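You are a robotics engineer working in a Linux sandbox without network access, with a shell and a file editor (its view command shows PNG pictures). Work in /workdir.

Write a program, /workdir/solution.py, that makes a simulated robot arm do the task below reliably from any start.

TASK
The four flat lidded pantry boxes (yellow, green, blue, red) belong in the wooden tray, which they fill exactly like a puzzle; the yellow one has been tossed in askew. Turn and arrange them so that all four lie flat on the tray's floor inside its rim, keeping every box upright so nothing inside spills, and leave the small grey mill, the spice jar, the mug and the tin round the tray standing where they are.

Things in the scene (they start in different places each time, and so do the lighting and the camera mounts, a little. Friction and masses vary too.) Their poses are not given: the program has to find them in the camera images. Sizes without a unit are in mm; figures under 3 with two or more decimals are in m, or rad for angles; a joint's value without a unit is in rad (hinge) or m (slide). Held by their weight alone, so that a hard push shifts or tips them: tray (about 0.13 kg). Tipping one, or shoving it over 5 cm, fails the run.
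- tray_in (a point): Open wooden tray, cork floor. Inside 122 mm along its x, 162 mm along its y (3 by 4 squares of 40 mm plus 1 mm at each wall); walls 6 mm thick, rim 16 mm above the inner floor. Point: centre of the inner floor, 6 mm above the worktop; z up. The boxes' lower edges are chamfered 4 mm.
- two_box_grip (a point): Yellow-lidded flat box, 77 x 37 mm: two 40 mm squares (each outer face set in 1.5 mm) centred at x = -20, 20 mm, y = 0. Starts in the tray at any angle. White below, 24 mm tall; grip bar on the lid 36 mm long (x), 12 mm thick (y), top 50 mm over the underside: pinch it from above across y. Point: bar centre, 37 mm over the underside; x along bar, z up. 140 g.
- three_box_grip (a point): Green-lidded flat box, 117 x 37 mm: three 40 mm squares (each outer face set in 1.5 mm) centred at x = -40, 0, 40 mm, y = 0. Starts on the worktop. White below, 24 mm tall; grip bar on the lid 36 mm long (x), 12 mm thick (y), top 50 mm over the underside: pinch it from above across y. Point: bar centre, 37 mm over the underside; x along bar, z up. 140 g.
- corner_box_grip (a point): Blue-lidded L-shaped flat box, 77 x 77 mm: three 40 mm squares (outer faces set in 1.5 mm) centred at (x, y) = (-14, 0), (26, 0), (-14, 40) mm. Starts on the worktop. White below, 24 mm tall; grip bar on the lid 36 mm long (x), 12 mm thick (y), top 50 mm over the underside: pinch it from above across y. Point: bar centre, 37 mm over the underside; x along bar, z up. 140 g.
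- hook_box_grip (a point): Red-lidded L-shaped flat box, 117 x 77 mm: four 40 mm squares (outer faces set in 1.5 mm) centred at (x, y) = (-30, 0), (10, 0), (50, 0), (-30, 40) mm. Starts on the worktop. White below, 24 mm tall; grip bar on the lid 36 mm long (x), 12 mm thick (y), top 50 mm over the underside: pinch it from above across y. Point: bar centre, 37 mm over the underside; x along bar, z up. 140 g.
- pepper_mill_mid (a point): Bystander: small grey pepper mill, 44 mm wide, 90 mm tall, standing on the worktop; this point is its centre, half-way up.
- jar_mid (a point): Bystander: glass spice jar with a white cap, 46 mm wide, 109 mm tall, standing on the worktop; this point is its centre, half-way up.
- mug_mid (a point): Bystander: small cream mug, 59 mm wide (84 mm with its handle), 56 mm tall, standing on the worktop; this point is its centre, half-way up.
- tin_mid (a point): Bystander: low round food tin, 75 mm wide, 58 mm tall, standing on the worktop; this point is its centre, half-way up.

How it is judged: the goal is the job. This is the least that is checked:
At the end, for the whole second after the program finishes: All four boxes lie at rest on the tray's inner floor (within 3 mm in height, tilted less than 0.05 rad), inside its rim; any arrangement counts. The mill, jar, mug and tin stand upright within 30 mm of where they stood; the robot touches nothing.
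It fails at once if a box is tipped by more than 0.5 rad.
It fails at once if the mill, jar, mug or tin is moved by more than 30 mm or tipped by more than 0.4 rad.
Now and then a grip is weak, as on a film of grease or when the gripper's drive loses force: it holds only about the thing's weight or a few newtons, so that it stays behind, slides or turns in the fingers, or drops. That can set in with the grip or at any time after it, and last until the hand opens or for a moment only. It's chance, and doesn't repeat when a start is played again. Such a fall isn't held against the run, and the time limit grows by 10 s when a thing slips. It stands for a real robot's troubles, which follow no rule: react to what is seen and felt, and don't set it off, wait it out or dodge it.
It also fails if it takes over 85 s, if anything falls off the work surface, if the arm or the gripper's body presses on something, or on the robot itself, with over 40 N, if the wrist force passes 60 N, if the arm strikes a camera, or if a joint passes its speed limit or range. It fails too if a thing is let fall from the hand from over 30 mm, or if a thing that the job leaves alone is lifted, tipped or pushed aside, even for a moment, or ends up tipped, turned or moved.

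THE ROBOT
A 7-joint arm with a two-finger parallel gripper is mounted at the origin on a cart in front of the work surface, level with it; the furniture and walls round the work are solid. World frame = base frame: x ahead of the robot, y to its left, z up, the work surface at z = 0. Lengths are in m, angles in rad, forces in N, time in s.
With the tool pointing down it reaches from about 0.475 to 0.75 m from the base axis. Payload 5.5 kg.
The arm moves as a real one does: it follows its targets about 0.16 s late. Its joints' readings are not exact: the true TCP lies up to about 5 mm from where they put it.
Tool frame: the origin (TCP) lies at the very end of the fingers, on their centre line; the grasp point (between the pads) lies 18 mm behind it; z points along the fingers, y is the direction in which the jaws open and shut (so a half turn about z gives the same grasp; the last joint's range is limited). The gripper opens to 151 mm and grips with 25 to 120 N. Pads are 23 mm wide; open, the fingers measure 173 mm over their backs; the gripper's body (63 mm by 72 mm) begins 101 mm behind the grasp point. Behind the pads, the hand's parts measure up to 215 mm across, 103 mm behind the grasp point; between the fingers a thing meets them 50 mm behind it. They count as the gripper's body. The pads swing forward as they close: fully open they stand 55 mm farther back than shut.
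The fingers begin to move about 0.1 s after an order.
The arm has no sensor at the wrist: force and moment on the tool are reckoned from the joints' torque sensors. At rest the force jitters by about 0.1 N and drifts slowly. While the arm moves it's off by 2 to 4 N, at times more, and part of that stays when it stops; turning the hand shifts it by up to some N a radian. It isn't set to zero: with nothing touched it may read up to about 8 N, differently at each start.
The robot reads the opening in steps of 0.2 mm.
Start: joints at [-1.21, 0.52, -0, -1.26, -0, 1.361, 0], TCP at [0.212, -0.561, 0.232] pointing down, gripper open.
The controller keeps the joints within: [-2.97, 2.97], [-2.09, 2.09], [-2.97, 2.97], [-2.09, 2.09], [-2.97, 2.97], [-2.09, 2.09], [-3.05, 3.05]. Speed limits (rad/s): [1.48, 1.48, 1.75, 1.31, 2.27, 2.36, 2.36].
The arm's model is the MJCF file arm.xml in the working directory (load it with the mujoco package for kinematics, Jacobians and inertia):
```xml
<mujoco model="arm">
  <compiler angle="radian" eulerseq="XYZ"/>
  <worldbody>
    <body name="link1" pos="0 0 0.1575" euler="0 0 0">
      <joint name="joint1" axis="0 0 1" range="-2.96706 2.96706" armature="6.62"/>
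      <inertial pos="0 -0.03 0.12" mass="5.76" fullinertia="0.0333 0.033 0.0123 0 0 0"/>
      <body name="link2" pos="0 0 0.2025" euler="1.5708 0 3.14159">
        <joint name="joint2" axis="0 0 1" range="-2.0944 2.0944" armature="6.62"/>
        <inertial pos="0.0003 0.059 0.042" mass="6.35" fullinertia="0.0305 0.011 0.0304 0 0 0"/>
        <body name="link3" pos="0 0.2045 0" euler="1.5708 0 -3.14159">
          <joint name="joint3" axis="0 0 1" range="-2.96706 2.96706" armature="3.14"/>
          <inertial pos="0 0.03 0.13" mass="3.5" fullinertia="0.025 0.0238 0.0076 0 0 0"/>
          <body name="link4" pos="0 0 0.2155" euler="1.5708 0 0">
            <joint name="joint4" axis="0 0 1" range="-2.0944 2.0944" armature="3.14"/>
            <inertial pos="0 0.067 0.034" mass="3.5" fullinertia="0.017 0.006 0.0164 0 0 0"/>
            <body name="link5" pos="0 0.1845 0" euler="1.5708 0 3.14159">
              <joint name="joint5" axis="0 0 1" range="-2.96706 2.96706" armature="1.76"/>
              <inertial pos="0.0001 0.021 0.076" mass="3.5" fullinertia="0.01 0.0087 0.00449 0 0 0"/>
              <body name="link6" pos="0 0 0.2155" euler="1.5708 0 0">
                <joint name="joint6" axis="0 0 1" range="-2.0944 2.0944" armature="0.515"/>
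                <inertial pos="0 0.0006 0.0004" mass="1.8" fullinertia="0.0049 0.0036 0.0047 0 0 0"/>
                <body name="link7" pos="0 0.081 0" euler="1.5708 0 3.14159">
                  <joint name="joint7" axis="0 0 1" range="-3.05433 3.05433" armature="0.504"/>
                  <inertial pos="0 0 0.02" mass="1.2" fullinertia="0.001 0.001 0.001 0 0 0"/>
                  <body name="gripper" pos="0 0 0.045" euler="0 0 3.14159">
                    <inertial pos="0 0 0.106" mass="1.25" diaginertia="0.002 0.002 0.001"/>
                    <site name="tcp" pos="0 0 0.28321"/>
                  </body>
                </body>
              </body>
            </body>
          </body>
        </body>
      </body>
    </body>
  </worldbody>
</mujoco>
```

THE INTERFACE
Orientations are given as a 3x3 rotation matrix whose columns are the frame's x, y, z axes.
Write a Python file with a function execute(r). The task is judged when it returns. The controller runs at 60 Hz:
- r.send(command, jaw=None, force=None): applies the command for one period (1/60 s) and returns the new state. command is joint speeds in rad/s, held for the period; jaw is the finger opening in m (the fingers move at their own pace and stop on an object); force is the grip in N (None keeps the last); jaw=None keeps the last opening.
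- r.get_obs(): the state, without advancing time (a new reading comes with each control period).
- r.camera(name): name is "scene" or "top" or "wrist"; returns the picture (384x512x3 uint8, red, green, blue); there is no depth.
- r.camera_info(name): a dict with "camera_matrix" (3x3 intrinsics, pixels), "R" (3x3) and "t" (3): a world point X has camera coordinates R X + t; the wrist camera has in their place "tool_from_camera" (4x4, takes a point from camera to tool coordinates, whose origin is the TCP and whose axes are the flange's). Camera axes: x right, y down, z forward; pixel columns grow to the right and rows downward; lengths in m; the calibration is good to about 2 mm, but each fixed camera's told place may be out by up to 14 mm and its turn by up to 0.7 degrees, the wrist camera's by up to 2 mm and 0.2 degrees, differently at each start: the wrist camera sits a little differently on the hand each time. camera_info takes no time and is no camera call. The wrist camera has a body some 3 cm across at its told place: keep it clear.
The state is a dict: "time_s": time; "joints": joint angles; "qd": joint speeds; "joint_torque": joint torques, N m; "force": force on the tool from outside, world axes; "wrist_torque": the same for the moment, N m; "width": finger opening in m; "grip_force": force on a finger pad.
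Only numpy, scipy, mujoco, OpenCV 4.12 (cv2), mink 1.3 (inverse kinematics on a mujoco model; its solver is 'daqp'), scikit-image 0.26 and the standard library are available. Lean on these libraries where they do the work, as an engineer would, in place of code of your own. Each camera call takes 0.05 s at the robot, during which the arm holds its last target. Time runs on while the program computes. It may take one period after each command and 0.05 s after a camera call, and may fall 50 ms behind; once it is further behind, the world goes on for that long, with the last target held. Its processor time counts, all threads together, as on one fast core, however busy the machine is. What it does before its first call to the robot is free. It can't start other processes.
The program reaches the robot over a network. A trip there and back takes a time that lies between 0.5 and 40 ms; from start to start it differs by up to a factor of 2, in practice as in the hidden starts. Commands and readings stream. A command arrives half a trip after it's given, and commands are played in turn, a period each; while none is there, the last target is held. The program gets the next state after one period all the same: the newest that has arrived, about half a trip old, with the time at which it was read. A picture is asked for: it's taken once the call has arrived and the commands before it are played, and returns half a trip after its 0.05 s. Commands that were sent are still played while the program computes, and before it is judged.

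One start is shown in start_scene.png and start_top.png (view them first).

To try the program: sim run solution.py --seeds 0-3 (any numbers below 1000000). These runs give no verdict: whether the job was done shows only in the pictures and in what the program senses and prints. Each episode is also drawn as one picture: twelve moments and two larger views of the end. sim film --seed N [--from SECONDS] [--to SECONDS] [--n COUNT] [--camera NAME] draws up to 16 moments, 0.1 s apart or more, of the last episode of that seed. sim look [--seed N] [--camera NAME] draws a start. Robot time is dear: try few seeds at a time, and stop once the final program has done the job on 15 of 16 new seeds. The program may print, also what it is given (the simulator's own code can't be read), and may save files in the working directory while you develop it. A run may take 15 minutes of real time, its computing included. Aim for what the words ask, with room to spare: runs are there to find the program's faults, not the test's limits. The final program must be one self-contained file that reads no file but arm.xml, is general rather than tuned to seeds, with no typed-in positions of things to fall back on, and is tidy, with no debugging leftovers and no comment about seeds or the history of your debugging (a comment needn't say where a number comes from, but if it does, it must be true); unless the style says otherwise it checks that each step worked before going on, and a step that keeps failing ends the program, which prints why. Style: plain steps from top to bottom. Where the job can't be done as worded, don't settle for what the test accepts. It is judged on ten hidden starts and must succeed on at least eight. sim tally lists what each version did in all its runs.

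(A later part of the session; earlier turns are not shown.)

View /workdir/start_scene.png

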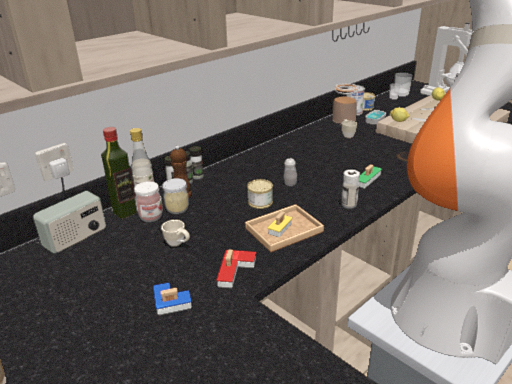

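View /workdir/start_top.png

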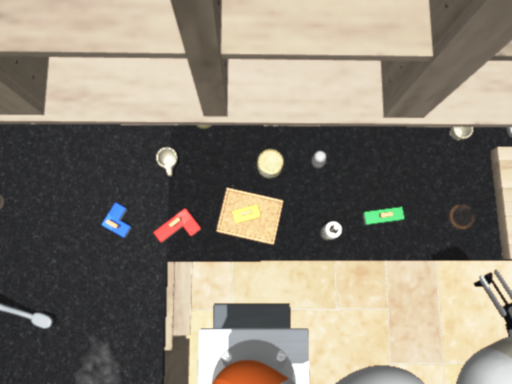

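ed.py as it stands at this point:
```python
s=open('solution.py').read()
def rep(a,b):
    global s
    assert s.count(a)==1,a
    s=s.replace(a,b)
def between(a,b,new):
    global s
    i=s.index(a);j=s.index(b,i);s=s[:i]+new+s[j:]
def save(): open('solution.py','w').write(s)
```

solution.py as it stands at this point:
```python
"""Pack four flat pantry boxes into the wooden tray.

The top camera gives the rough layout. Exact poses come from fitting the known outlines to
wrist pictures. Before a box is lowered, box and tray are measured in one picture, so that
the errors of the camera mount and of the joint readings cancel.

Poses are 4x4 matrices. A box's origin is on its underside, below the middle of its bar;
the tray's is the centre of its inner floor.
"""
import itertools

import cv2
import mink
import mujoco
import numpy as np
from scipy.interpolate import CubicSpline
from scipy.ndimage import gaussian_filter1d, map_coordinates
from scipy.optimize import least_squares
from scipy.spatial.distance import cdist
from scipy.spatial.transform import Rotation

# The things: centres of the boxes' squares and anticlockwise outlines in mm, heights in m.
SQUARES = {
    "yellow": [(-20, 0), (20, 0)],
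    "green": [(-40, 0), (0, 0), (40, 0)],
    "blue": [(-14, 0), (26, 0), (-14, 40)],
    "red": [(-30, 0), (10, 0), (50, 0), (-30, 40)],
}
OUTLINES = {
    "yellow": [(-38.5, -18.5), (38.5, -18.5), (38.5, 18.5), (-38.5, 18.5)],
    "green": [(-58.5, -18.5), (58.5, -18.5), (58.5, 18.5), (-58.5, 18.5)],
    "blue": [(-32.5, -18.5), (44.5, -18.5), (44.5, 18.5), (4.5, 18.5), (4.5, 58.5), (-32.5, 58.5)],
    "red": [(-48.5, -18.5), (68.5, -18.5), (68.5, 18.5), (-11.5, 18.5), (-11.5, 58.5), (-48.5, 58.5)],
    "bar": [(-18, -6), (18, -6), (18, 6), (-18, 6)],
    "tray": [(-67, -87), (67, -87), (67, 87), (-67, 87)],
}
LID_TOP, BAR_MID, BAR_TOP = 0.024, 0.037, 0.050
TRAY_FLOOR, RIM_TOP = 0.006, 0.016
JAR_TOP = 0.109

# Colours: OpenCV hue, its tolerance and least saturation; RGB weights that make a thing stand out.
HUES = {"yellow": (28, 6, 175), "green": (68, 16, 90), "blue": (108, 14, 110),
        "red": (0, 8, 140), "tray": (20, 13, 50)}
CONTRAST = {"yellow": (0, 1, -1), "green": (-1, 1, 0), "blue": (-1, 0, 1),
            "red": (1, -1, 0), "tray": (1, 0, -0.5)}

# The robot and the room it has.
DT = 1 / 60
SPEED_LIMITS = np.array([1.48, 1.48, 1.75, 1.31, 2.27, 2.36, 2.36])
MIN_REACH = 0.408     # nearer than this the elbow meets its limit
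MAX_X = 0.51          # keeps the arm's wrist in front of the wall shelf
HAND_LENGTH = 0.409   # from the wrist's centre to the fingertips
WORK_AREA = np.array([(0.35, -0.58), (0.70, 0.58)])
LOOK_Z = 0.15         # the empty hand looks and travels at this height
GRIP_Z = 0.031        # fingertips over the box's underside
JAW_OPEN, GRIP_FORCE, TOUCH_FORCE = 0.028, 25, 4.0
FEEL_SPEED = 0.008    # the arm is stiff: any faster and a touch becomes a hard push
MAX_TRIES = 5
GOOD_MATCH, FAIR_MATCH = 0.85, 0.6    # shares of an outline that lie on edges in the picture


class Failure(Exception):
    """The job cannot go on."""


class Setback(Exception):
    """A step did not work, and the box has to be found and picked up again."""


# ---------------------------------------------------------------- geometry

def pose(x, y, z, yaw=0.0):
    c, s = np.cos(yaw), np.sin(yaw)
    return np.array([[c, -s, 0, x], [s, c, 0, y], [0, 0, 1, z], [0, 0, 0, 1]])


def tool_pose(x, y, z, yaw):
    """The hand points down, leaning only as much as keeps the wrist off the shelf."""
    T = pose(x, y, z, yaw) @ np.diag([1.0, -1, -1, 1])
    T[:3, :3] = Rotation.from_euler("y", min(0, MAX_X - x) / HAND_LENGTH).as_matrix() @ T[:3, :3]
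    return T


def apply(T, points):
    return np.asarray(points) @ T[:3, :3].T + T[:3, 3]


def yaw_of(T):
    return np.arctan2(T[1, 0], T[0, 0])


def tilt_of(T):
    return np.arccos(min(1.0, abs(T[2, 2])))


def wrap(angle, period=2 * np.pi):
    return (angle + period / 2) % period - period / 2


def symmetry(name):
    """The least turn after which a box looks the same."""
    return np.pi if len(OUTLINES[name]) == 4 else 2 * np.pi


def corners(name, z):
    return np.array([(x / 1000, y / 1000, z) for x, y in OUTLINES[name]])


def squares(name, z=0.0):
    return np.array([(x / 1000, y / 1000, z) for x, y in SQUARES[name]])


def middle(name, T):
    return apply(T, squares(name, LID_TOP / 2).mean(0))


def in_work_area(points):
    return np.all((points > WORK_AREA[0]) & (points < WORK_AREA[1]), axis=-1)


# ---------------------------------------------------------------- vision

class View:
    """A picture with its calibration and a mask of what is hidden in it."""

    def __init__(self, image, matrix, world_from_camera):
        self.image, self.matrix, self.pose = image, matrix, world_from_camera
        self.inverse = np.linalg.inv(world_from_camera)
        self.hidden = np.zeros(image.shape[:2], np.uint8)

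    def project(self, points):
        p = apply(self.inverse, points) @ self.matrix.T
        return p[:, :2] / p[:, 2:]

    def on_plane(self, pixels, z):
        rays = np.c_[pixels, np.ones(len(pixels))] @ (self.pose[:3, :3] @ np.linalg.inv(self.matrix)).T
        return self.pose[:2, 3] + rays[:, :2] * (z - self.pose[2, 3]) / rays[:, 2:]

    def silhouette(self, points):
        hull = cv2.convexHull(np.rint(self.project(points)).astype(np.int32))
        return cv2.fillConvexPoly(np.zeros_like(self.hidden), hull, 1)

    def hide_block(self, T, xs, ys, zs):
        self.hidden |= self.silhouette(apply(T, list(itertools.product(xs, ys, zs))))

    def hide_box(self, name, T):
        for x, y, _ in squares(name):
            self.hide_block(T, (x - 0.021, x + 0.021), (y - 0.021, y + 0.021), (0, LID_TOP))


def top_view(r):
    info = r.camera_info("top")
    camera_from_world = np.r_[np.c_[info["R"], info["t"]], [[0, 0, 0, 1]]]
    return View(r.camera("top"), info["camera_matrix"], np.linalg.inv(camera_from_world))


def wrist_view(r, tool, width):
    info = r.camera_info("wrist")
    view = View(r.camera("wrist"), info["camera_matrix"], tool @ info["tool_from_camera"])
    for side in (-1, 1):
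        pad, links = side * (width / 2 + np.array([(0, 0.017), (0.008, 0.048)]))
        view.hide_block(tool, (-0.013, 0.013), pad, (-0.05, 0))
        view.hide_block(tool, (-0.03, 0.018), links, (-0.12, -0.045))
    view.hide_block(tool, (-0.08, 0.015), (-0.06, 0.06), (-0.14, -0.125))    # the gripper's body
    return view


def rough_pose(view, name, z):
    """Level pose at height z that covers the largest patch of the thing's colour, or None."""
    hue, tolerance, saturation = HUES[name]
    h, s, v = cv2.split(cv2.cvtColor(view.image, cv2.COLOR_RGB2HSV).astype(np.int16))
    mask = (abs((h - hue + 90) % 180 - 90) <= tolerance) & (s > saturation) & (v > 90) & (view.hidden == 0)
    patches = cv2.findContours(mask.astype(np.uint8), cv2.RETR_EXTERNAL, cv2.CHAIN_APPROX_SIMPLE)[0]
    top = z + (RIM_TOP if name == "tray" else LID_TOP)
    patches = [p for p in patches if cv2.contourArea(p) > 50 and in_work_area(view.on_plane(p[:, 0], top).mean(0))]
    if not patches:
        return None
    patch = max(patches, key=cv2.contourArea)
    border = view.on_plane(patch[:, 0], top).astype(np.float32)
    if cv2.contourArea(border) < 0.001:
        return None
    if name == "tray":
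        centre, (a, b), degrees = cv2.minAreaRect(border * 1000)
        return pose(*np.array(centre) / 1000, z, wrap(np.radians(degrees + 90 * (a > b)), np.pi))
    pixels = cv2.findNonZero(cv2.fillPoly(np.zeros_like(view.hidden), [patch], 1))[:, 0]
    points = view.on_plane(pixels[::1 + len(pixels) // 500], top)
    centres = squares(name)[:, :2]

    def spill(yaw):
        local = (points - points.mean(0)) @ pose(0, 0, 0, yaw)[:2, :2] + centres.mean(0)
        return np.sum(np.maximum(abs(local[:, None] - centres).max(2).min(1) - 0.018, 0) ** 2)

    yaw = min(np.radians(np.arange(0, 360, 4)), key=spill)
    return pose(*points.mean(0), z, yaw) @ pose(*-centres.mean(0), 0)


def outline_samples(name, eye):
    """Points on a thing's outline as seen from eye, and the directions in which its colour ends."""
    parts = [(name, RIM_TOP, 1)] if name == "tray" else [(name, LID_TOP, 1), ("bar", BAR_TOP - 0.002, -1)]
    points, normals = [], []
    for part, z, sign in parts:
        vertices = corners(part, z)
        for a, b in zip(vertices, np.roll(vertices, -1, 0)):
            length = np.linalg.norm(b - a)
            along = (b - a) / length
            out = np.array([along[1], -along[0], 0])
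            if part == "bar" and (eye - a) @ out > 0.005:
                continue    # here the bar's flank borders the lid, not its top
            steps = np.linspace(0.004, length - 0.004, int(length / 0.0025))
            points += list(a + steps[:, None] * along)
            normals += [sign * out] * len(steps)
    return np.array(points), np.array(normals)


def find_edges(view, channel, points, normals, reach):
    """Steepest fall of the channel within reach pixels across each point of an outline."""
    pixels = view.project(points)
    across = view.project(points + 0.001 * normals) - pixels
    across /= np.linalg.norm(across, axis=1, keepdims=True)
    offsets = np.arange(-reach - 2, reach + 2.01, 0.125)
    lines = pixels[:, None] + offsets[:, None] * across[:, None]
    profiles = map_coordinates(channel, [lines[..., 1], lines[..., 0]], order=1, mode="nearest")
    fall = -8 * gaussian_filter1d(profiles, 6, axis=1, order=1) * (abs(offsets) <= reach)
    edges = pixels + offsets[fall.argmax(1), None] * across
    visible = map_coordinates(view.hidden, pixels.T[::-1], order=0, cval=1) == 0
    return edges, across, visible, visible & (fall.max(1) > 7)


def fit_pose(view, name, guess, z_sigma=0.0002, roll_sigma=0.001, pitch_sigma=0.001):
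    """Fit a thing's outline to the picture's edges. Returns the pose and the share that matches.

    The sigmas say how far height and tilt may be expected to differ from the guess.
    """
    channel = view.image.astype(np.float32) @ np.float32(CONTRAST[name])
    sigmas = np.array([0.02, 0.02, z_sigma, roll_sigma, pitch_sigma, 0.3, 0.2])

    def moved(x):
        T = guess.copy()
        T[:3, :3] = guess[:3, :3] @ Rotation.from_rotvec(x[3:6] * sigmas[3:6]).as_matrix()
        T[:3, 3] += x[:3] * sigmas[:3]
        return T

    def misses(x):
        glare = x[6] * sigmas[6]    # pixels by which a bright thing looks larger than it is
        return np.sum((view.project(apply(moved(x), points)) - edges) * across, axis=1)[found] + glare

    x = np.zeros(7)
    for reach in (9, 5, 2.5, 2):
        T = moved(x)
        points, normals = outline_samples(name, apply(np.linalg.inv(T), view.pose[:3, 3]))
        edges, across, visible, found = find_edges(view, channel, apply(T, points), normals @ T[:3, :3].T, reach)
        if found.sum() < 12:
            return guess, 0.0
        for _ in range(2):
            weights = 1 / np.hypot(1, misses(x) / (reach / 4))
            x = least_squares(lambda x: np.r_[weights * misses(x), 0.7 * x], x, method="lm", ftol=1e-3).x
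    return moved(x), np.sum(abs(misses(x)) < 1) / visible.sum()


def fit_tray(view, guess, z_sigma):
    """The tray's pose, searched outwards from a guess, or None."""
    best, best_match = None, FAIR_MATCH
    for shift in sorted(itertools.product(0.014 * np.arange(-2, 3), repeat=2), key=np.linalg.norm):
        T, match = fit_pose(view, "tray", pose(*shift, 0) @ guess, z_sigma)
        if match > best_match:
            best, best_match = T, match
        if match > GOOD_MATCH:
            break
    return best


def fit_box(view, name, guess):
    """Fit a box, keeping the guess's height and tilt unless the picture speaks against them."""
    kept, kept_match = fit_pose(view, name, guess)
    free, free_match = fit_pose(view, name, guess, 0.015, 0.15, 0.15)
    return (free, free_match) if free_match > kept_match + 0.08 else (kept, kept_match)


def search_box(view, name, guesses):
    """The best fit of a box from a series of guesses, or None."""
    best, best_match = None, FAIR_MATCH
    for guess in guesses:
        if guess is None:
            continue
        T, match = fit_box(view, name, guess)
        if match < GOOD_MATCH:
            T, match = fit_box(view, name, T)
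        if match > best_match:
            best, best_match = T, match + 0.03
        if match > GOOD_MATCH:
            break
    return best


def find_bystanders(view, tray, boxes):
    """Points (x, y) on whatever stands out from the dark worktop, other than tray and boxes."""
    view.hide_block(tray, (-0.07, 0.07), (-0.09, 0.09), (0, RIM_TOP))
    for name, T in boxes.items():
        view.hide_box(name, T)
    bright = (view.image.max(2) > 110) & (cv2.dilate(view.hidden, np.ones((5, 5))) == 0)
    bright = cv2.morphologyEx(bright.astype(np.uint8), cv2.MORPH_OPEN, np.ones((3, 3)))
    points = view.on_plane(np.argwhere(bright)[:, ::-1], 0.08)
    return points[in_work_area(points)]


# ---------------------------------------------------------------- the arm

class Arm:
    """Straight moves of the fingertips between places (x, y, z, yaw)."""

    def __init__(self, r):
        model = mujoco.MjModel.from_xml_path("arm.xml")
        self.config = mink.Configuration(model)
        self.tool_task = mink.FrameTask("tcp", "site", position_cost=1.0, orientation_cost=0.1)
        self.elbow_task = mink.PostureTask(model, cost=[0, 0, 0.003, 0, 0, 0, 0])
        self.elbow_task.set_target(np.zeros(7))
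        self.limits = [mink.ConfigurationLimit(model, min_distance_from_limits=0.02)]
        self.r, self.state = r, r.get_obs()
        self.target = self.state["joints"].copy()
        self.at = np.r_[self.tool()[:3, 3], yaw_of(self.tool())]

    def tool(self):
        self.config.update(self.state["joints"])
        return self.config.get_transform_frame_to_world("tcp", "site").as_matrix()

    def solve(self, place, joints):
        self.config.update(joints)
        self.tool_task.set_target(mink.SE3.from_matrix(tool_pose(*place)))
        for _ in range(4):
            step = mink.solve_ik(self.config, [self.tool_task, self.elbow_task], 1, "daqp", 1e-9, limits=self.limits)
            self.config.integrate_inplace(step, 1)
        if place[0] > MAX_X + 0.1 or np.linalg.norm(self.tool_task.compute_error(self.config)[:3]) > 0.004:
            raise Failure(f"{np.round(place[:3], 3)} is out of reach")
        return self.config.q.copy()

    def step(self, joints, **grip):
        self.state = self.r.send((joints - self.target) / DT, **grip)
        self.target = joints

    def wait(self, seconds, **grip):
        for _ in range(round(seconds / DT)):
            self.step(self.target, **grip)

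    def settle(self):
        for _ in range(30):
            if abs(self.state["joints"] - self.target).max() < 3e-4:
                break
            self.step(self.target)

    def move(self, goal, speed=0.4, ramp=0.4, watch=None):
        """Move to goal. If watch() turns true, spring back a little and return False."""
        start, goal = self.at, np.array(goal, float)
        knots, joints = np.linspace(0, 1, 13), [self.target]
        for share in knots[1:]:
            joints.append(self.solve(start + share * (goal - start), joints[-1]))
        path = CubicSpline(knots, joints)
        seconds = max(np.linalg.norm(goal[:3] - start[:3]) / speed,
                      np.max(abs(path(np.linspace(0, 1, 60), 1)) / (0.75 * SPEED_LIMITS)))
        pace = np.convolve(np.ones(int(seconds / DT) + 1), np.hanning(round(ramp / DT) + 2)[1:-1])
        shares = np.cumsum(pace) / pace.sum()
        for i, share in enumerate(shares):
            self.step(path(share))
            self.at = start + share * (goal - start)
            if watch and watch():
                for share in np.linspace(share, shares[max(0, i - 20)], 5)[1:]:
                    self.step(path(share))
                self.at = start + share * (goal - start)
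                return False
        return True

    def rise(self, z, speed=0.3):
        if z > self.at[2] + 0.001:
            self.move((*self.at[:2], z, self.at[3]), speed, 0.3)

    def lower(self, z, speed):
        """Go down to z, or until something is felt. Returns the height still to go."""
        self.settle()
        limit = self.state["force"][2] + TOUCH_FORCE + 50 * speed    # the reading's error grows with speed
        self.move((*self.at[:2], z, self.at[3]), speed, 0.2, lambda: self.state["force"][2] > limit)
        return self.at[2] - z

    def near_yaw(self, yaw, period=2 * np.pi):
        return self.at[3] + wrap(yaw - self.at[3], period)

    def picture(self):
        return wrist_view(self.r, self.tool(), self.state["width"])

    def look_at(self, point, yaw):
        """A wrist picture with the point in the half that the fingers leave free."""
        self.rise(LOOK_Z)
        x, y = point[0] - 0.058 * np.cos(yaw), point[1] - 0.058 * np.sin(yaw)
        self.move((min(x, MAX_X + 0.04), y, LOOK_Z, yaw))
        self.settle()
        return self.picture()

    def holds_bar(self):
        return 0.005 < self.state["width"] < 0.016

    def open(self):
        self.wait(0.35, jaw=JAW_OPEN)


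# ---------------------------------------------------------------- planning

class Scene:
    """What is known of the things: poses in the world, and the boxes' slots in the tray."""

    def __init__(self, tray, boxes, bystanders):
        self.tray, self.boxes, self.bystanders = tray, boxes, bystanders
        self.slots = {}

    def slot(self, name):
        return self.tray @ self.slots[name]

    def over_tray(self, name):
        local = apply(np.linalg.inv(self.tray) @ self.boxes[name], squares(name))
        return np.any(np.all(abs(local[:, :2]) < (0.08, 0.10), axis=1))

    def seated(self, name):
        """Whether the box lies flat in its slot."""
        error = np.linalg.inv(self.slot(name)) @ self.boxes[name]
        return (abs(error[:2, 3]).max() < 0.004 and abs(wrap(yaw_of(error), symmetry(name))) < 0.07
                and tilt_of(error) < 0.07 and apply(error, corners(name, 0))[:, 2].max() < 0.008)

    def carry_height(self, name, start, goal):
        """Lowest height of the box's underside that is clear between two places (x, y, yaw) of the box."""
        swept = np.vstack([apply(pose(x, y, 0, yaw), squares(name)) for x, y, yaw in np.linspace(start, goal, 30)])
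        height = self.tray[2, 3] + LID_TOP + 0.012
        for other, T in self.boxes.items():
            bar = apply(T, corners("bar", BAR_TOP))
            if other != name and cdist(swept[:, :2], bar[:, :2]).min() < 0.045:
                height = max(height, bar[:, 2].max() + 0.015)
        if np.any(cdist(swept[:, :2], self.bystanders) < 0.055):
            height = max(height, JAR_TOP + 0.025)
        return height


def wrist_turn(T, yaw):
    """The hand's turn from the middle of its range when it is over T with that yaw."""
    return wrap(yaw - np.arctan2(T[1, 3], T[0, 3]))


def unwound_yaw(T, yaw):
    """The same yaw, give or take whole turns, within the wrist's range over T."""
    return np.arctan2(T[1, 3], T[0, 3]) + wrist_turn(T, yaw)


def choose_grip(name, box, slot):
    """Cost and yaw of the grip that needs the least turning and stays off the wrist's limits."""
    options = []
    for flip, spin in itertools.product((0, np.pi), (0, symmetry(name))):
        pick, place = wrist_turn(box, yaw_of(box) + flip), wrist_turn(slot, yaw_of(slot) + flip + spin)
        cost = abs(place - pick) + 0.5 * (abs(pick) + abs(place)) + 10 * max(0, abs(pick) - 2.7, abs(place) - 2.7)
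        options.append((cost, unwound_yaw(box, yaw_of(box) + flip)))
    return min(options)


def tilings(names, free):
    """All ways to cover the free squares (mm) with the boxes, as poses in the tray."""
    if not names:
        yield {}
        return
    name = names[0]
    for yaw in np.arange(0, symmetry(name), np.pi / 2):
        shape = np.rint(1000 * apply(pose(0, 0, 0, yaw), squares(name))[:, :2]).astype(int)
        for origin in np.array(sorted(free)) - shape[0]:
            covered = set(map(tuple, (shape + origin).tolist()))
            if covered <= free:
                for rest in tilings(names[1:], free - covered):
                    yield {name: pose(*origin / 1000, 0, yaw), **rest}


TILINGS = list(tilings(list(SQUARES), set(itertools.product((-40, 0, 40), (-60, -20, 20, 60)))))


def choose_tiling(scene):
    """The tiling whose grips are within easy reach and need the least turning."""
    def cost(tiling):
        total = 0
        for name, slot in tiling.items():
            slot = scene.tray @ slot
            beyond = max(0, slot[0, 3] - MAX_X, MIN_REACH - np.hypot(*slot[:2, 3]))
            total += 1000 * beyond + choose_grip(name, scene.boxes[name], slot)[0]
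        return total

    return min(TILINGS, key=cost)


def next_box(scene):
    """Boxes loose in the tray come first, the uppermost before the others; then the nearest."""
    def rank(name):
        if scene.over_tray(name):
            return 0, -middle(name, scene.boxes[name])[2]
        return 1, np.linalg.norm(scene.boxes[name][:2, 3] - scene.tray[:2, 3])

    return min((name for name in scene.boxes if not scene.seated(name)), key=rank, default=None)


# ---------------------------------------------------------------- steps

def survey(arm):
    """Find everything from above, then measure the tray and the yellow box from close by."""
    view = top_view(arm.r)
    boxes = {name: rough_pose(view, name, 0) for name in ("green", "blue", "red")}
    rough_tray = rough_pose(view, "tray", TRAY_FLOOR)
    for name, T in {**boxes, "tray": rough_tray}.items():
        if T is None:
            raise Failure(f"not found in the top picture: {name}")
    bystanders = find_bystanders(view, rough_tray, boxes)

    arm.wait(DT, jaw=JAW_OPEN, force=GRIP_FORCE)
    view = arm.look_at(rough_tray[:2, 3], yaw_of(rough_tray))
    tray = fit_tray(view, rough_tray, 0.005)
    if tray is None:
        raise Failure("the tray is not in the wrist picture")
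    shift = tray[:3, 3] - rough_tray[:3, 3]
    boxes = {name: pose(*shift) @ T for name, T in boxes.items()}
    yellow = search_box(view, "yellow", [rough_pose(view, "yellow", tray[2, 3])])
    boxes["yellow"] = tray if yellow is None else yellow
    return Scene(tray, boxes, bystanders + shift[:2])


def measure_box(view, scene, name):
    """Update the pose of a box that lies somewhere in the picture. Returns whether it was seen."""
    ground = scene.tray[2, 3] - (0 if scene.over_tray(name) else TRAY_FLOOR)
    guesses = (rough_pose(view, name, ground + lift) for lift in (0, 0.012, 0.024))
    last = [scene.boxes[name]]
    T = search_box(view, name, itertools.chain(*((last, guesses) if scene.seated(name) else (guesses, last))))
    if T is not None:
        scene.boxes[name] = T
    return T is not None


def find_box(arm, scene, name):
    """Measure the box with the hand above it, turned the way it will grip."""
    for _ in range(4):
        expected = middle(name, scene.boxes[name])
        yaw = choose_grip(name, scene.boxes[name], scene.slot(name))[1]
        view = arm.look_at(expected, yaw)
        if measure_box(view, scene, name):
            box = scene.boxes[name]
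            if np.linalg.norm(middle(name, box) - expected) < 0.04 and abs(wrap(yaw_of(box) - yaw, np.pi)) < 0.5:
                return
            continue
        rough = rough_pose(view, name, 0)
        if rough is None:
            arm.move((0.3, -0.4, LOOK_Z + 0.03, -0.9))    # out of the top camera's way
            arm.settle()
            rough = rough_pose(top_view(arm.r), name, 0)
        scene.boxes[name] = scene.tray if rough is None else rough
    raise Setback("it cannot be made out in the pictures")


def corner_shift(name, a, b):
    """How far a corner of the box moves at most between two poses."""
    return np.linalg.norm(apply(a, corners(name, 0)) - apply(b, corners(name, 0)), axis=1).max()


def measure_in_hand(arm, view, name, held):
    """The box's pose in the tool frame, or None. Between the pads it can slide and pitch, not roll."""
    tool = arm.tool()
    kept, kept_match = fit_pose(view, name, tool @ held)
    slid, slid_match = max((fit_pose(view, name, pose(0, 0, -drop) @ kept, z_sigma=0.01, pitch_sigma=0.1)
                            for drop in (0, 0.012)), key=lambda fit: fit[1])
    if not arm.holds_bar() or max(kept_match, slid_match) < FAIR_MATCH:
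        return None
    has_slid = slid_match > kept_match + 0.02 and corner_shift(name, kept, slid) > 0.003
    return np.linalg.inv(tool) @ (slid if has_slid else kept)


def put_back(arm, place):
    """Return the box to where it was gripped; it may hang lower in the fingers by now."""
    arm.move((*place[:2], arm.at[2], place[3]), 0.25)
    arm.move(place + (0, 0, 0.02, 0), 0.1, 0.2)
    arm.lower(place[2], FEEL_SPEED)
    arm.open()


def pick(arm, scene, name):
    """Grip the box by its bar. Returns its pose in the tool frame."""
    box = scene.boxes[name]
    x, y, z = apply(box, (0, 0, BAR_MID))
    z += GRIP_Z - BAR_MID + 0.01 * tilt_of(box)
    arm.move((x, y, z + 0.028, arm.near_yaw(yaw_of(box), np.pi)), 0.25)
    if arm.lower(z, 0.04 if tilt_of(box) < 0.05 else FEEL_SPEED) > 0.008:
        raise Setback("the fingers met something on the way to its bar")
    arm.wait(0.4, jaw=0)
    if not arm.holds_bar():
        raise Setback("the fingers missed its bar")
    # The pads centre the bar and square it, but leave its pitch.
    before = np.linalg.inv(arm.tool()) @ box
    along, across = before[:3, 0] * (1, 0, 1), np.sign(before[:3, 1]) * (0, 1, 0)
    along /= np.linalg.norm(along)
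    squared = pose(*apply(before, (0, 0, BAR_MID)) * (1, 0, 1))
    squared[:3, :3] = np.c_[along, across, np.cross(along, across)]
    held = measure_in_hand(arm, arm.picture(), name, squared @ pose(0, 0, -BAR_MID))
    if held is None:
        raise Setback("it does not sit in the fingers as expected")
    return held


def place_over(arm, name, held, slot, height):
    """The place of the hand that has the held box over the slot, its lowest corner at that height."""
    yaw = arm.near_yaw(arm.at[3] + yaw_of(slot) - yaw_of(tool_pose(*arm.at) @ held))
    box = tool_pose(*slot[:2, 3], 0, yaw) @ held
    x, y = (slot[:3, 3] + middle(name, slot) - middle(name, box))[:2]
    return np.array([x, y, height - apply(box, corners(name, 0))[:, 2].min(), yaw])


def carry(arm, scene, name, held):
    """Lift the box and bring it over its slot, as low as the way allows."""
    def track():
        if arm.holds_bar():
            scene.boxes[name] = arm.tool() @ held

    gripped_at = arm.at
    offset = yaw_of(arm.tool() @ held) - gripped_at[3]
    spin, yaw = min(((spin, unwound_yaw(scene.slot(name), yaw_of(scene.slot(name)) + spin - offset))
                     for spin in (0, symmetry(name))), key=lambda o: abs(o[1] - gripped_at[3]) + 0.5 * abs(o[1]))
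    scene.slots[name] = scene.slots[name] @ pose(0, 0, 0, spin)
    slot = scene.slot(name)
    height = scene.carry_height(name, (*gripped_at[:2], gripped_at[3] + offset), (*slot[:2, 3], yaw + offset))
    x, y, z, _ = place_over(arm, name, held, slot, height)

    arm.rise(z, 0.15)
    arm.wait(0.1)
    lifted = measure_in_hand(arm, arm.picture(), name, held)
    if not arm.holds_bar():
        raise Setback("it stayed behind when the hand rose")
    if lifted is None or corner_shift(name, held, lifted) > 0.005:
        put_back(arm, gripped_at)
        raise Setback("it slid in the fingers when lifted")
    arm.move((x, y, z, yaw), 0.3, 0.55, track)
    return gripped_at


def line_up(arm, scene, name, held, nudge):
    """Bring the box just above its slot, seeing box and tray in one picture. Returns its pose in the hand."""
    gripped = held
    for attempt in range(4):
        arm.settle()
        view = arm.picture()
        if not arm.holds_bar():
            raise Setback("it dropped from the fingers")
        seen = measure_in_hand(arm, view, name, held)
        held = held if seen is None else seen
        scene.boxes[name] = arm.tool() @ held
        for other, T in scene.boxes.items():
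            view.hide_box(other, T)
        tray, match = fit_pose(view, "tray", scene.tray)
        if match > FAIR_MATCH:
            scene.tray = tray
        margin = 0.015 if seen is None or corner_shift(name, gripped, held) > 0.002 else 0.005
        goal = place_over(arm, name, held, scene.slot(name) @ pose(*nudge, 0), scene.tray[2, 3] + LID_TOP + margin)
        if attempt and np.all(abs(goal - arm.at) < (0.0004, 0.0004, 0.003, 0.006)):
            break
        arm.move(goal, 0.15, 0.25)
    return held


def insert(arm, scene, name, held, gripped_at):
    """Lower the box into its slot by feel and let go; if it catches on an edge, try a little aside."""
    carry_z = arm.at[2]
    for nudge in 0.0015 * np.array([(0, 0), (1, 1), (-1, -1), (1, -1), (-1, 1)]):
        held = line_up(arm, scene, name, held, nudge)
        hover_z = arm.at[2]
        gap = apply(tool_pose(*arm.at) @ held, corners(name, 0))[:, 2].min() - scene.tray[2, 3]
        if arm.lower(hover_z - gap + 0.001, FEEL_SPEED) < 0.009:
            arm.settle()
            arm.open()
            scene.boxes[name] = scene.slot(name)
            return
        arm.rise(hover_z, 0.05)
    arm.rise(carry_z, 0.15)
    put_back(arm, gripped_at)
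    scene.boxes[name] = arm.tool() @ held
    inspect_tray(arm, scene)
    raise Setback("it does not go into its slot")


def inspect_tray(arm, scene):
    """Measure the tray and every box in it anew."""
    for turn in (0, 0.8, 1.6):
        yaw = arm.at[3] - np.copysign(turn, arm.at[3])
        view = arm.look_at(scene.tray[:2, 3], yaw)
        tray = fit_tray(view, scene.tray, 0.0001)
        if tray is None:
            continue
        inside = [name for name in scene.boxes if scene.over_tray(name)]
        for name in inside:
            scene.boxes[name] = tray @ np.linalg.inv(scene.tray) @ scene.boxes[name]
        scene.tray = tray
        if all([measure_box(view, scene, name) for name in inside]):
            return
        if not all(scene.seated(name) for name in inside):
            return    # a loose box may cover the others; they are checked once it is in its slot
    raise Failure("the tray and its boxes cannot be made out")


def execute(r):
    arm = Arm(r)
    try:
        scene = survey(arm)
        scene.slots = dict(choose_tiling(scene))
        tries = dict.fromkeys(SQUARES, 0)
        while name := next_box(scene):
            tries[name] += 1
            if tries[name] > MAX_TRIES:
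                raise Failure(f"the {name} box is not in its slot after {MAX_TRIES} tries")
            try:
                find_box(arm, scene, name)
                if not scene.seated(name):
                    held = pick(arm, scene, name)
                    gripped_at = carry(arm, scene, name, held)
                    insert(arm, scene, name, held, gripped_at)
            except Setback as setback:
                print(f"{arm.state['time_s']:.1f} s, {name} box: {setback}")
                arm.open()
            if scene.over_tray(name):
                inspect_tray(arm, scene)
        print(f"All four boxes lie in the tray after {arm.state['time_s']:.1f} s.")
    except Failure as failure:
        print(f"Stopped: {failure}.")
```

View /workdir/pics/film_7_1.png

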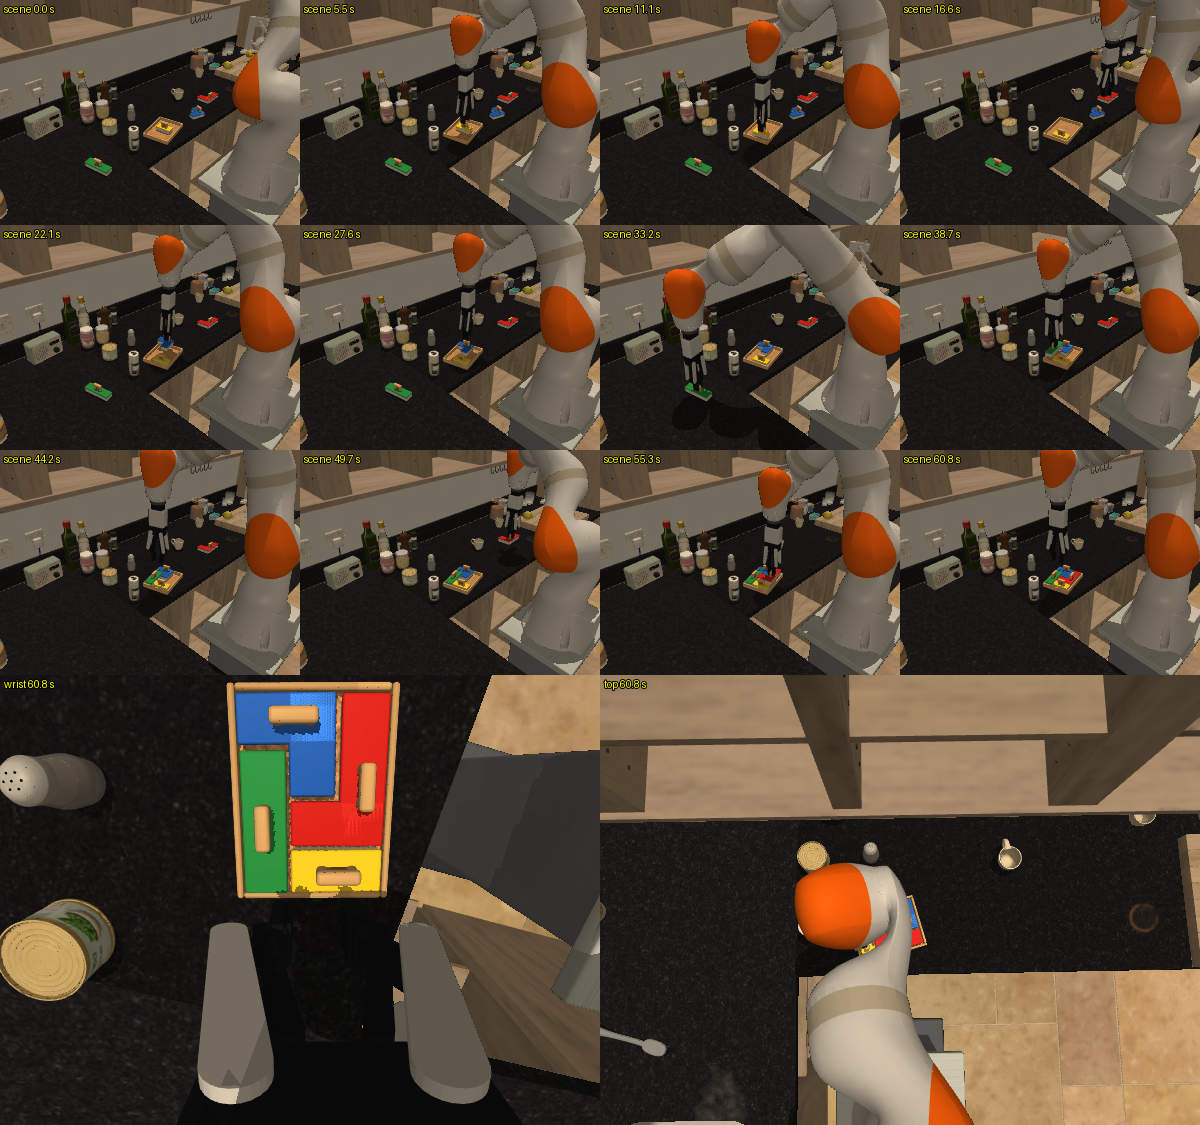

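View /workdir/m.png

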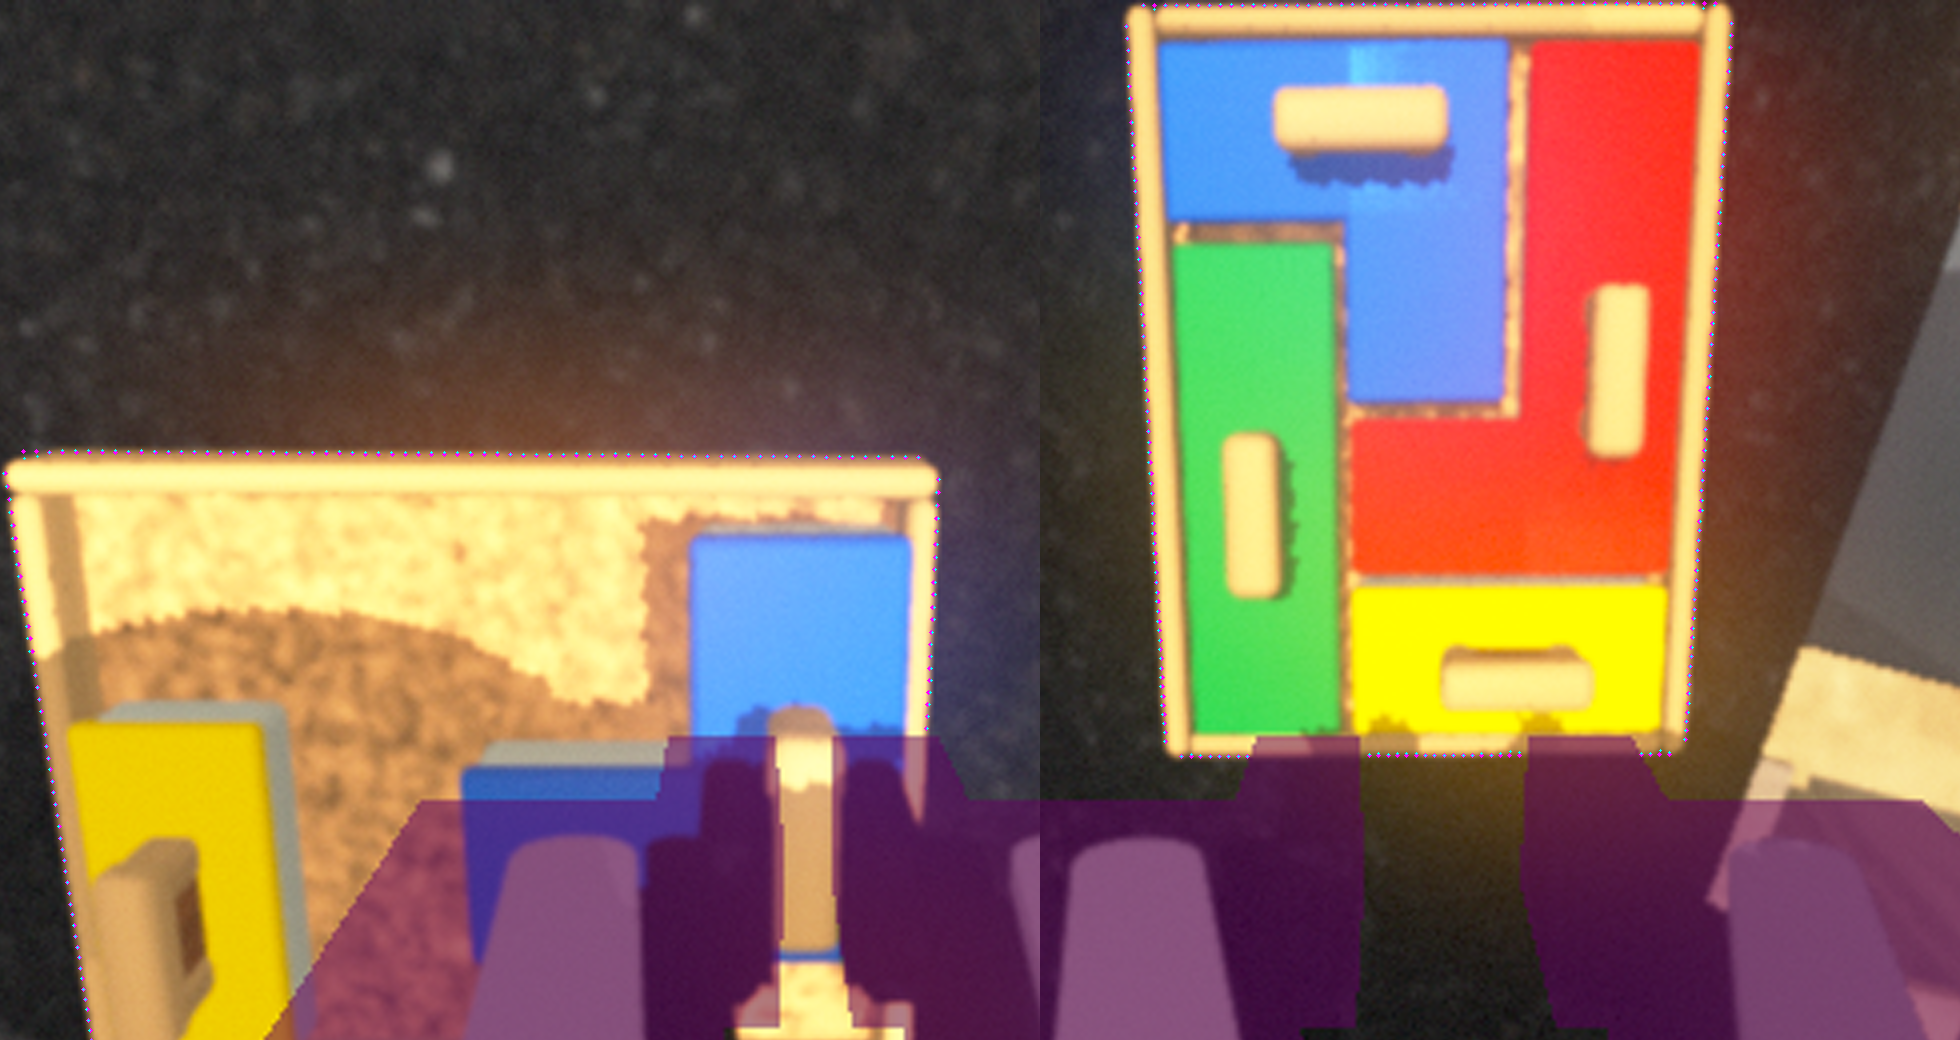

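```bash
cd /workdir; python3 - <<'E'
from ed import *
between('''            if part == "bar" and (eye''',"            steps = np",'''            if part == "bar" and (eye - a) @ out > 0.005:
                continue    # here the bar's flank borders the lid, not its top
            if part == "tray" and (eye - a) @ out > 0:
                a = a * (1, 1, 0)    # the wall's outside shows, so the outline runs near its foot
''')
rep("corner_shift(name, kept, slid) > 0.003","corner_shift(name, kept, slid) > 0.0045")
rep("kept, kept_match = fit_pose(view, name, guess)","kept, kept_match = fit_pose(view, name, guess, 0.0007)")
rep("point[0] - 0.058 * np.cos(yaw), point[1] - 0.058","point[0] - 0.054 * np.cos(yaw), point[1] - 0.054")
save()
E
cat > rr.sh <<'E'
#!/bin/bash
# rr.sh seeds [extra file]
cat solution.py wrap.txt $2 > dev.py; sim run dev.py --seeds $1 | tee out.txt
for k in $(grep -o '/workdir/d/r[0-9]*' out.txt); do echo == $k; grep -E 'lower' $k.txt | grep -v 'left -\?0.0 '; grep err $k.txt | tail -4; done
E
chmod +x rr.sh; time ./rr.sh 2-5
```

```text
seed 2: ran (63.7 s, 1.24 s of it while the program computed)
  peaks (forces smoothed over 0.04 s; joint_speed as a share of its limit): {'wrist_N': 17.78, 'joint_speed': 0.73}
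  printed:
    All four boxes lie in the tray after 62.2 s.
    /workdir/d/r24566
seed 3: ran (85.33 s, 4.08 s of it while the program computed)
  peaks (forces smoothed over 0.04 s; joint_speed as a share of its limit): {'wrist_N': 27.94, 'joint_speed': 0.73}
  printed:
    31.6 s, yellow box: it does not go into its slot
    60.7 s, yellow box: it does not go into its slot
    Stopped: dev cap.
    /workdir/d/r5416
seed 4: ran (85.33 s, 1.87 s of it while the program computed)
  peaks (forces smoothed over 0.04 s; joint_speed as a share of its limit): {'wrist_N': 29.61, 'joint_speed': 0.74}
  printed:
    36.9 s, yellow box: it does not go into its slot
    70.2 s, yellow box: it does not go into its slot
    Stopped: dev cap.
    /workdir/d/r18967
seed 5: ran (85.34 s, 1.33 s of it while the program computed)
  peaks (forces smoothed over 0.04 s; joint_speed as a share of its limit): {'wrist_N': 17.69, 'joint_speed': 0.73}
  printed:
    7.7 s, yellow box: it stayed behind when the hand rose
    56.1 s, green box: it stayed behind when the hand rose
    82.9 s, red box: it slid in the fingers when lifted
    Stopped: dev cap.
    /workdir/d/r14982
seed 2 drawn, picture: /workdir/pics/film_11_2.png
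seed 3 drawn, picture: /workdir/pics/film_11_3.png
seed 4 drawn, picture: /workdir/pics/film_11_4.png
seed 5 drawn, picture: /workdir/pics/film_11_5.png
4 run
== /workdir/d/r24566
62.17    err green [ 0.5  0.1 -0.8 -0.   0.  -0. ] True
62.17    err blue [ 0.1 -0.3 -0.5 -0.   0.   0.7] True
62.17    err red [-0.4 -0.4 -0.8  0.   0.   0.1] True
62.17    err yellow [   0.2   -0.1   -0.6   -0.    -0.  -179.9] True
== /workdir/d/r5416
12.32 lower [ 0.4783 -0.0121  0.0411 -1.5265] left 18.0 F [ 5.4  1.4 31.6]
15.57 lower [ 0.4797 -0.0133  0.041  -1.5252] left 18.4 F [ 5.6  3.4 33.1]
18.83 lower [ 0.4762 -0.0105  0.041  -1.5243] left 18.8 F [ 6.7  3.6 34. ]
22.01 lower [ 0.4767 -0.0135  0.041  -1.5288] left 19.2 F [ 5.7  1.9 33.2]
25.13 lower [ 0.4794 -0.0102  0.0411 -1.5261] left 19.5 F [ 6.4  2.2 31.2]
41.27 lower [ 0.4855 -0.0029  0.0405 -1.5176] left 18.5 F [ 6.6  2.5 33.5]
44.46 lower [ 0.4871 -0.0043  0.0406 -1.5173] left 18.7 F [ 6.4  1.6 31.8]
47.69 lower [ 0.484  -0.0015  0.0405 -1.5157] left 18.7 F [ 7.4  2.  33.8]
50.88 lower [ 0.4841 -0.0045  0.0406 -1.5176] left 18.8 F [ 6.8  1.9 30.5]
54.12 lower [ 0.487  -0.0013  0.0405 -1.5182] left 18.8 F [ 6.9  2.  35.9]
70.34 lower [ 0.4821 -0.0047  0.0402 -1.5291] left 18.3 F [ 5.9  2.7 34.9]
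73.59 lower [ 0.4836 -0.0062  0.0402 -1.5258] left 18.4 F [ 6.2  2.6 33.3]
76.86 lower [ 0.4806 -0.0034  0.0403 -1.5282] left 18.5 F [ 6.9  3.2 31.4]
80.10 lower [ 0.4806 -0.0064  0.0402 -1.5265] left 18.5 F [ 6.2  2.4 33.6]
83.35 lower [ 0.4835 -0.0032  0.0402 -1.5267] left 18.7 F [ 6.   2.2 32. ]
31.55    err yellow [  1.  -49.8  18.    0.8  -0.2  -3.8] False
33.13    err yellow [  9.1 -49.5  18.5   0.8  -0.6  -4. ] False
60.67    err yellow [  7.6 -47.1  18.3   0.7   0.2  -3.6] False
62.23    err yellow [  7.4 -47.3  18.3   0.7   0.3  -3.4] False
== /workdir/d/r18967
12.93 lower [ 0.4638  0.02    0.0377 -0.2522] left 15.5 F [2.9 2.5 5.1]
16.68 lower [ 0.4655  0.021   0.0371 -0.2467] left 14.4 F [3.3 3.4 5.6]
20.62 lower [ 0.4621  0.0189  0.0365 -0.2499] left 13.4 F [2.3 3.7 6.1]
24.73 lower [ 0.4655  0.0182  0.0359 -0.2508] left 12.5 F [2.8 2.5 5.9]
29.73 lower [ 0.4626  0.022   0.0352 -0.2522] left 15.9 F [3.  4.2 4.5]
47.09 lower [ 0.464   0.0202  0.0378 -0.2497] left 13.8 F [ 7.1  3.  38.3]
50.96 lower [ 0.4657  0.0212  0.0379 -0.2494] left 13.8 F [ 7.1  2.7 32.2]
54.90 lower [ 0.4619  0.0191  0.0379 -0.2486] left 13.7 F [ 8.5  2.9 33.8]
58.87 lower [ 0.4651  0.0183  0.0379 -0.2472] left 13.7 F [ 7.2  2.8 36.4]
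62.80 lower [ 0.4628  0.022   0.0379 -0.2487] left 13.8 F [ 8.   3.2 34.2]
80.46 lower [ 0.4641  0.0203  0.038  -0.2497] left 13.3 F [3.  2.7 5.8]
36.92    err yellow [ 26.7 -18.8  13.5  -0.2  -0.6  91.9] False
38.00    err yellow [ 25.8 -18.6  13.7  -0.1  -0.9  91.7] False
70.18    err yellow [ 26.9 -18.7  12.7  -0.1  -0.7  92.1] False
71.28    err yellow [ 26.8 -18.7  12.6   0.1  -0.9  92.1] False
== /workdir/d/r14982
71.08    err green [ 1.2 -0.  -0.6 -0.   0.   0.1] True
71.08    err blue [ 0.   1.  -2.3  2.5  2.4 -0.3] True
71.08    err red [-1.6 -3.3  9.7 -4.1 10.4 -0.3] False
71.08    err yellow [-1.6  0.2  0.5  0.   0.  -0.6] True

real	1m29.336s
user	0m0.060s
sys	0m0.016s
```

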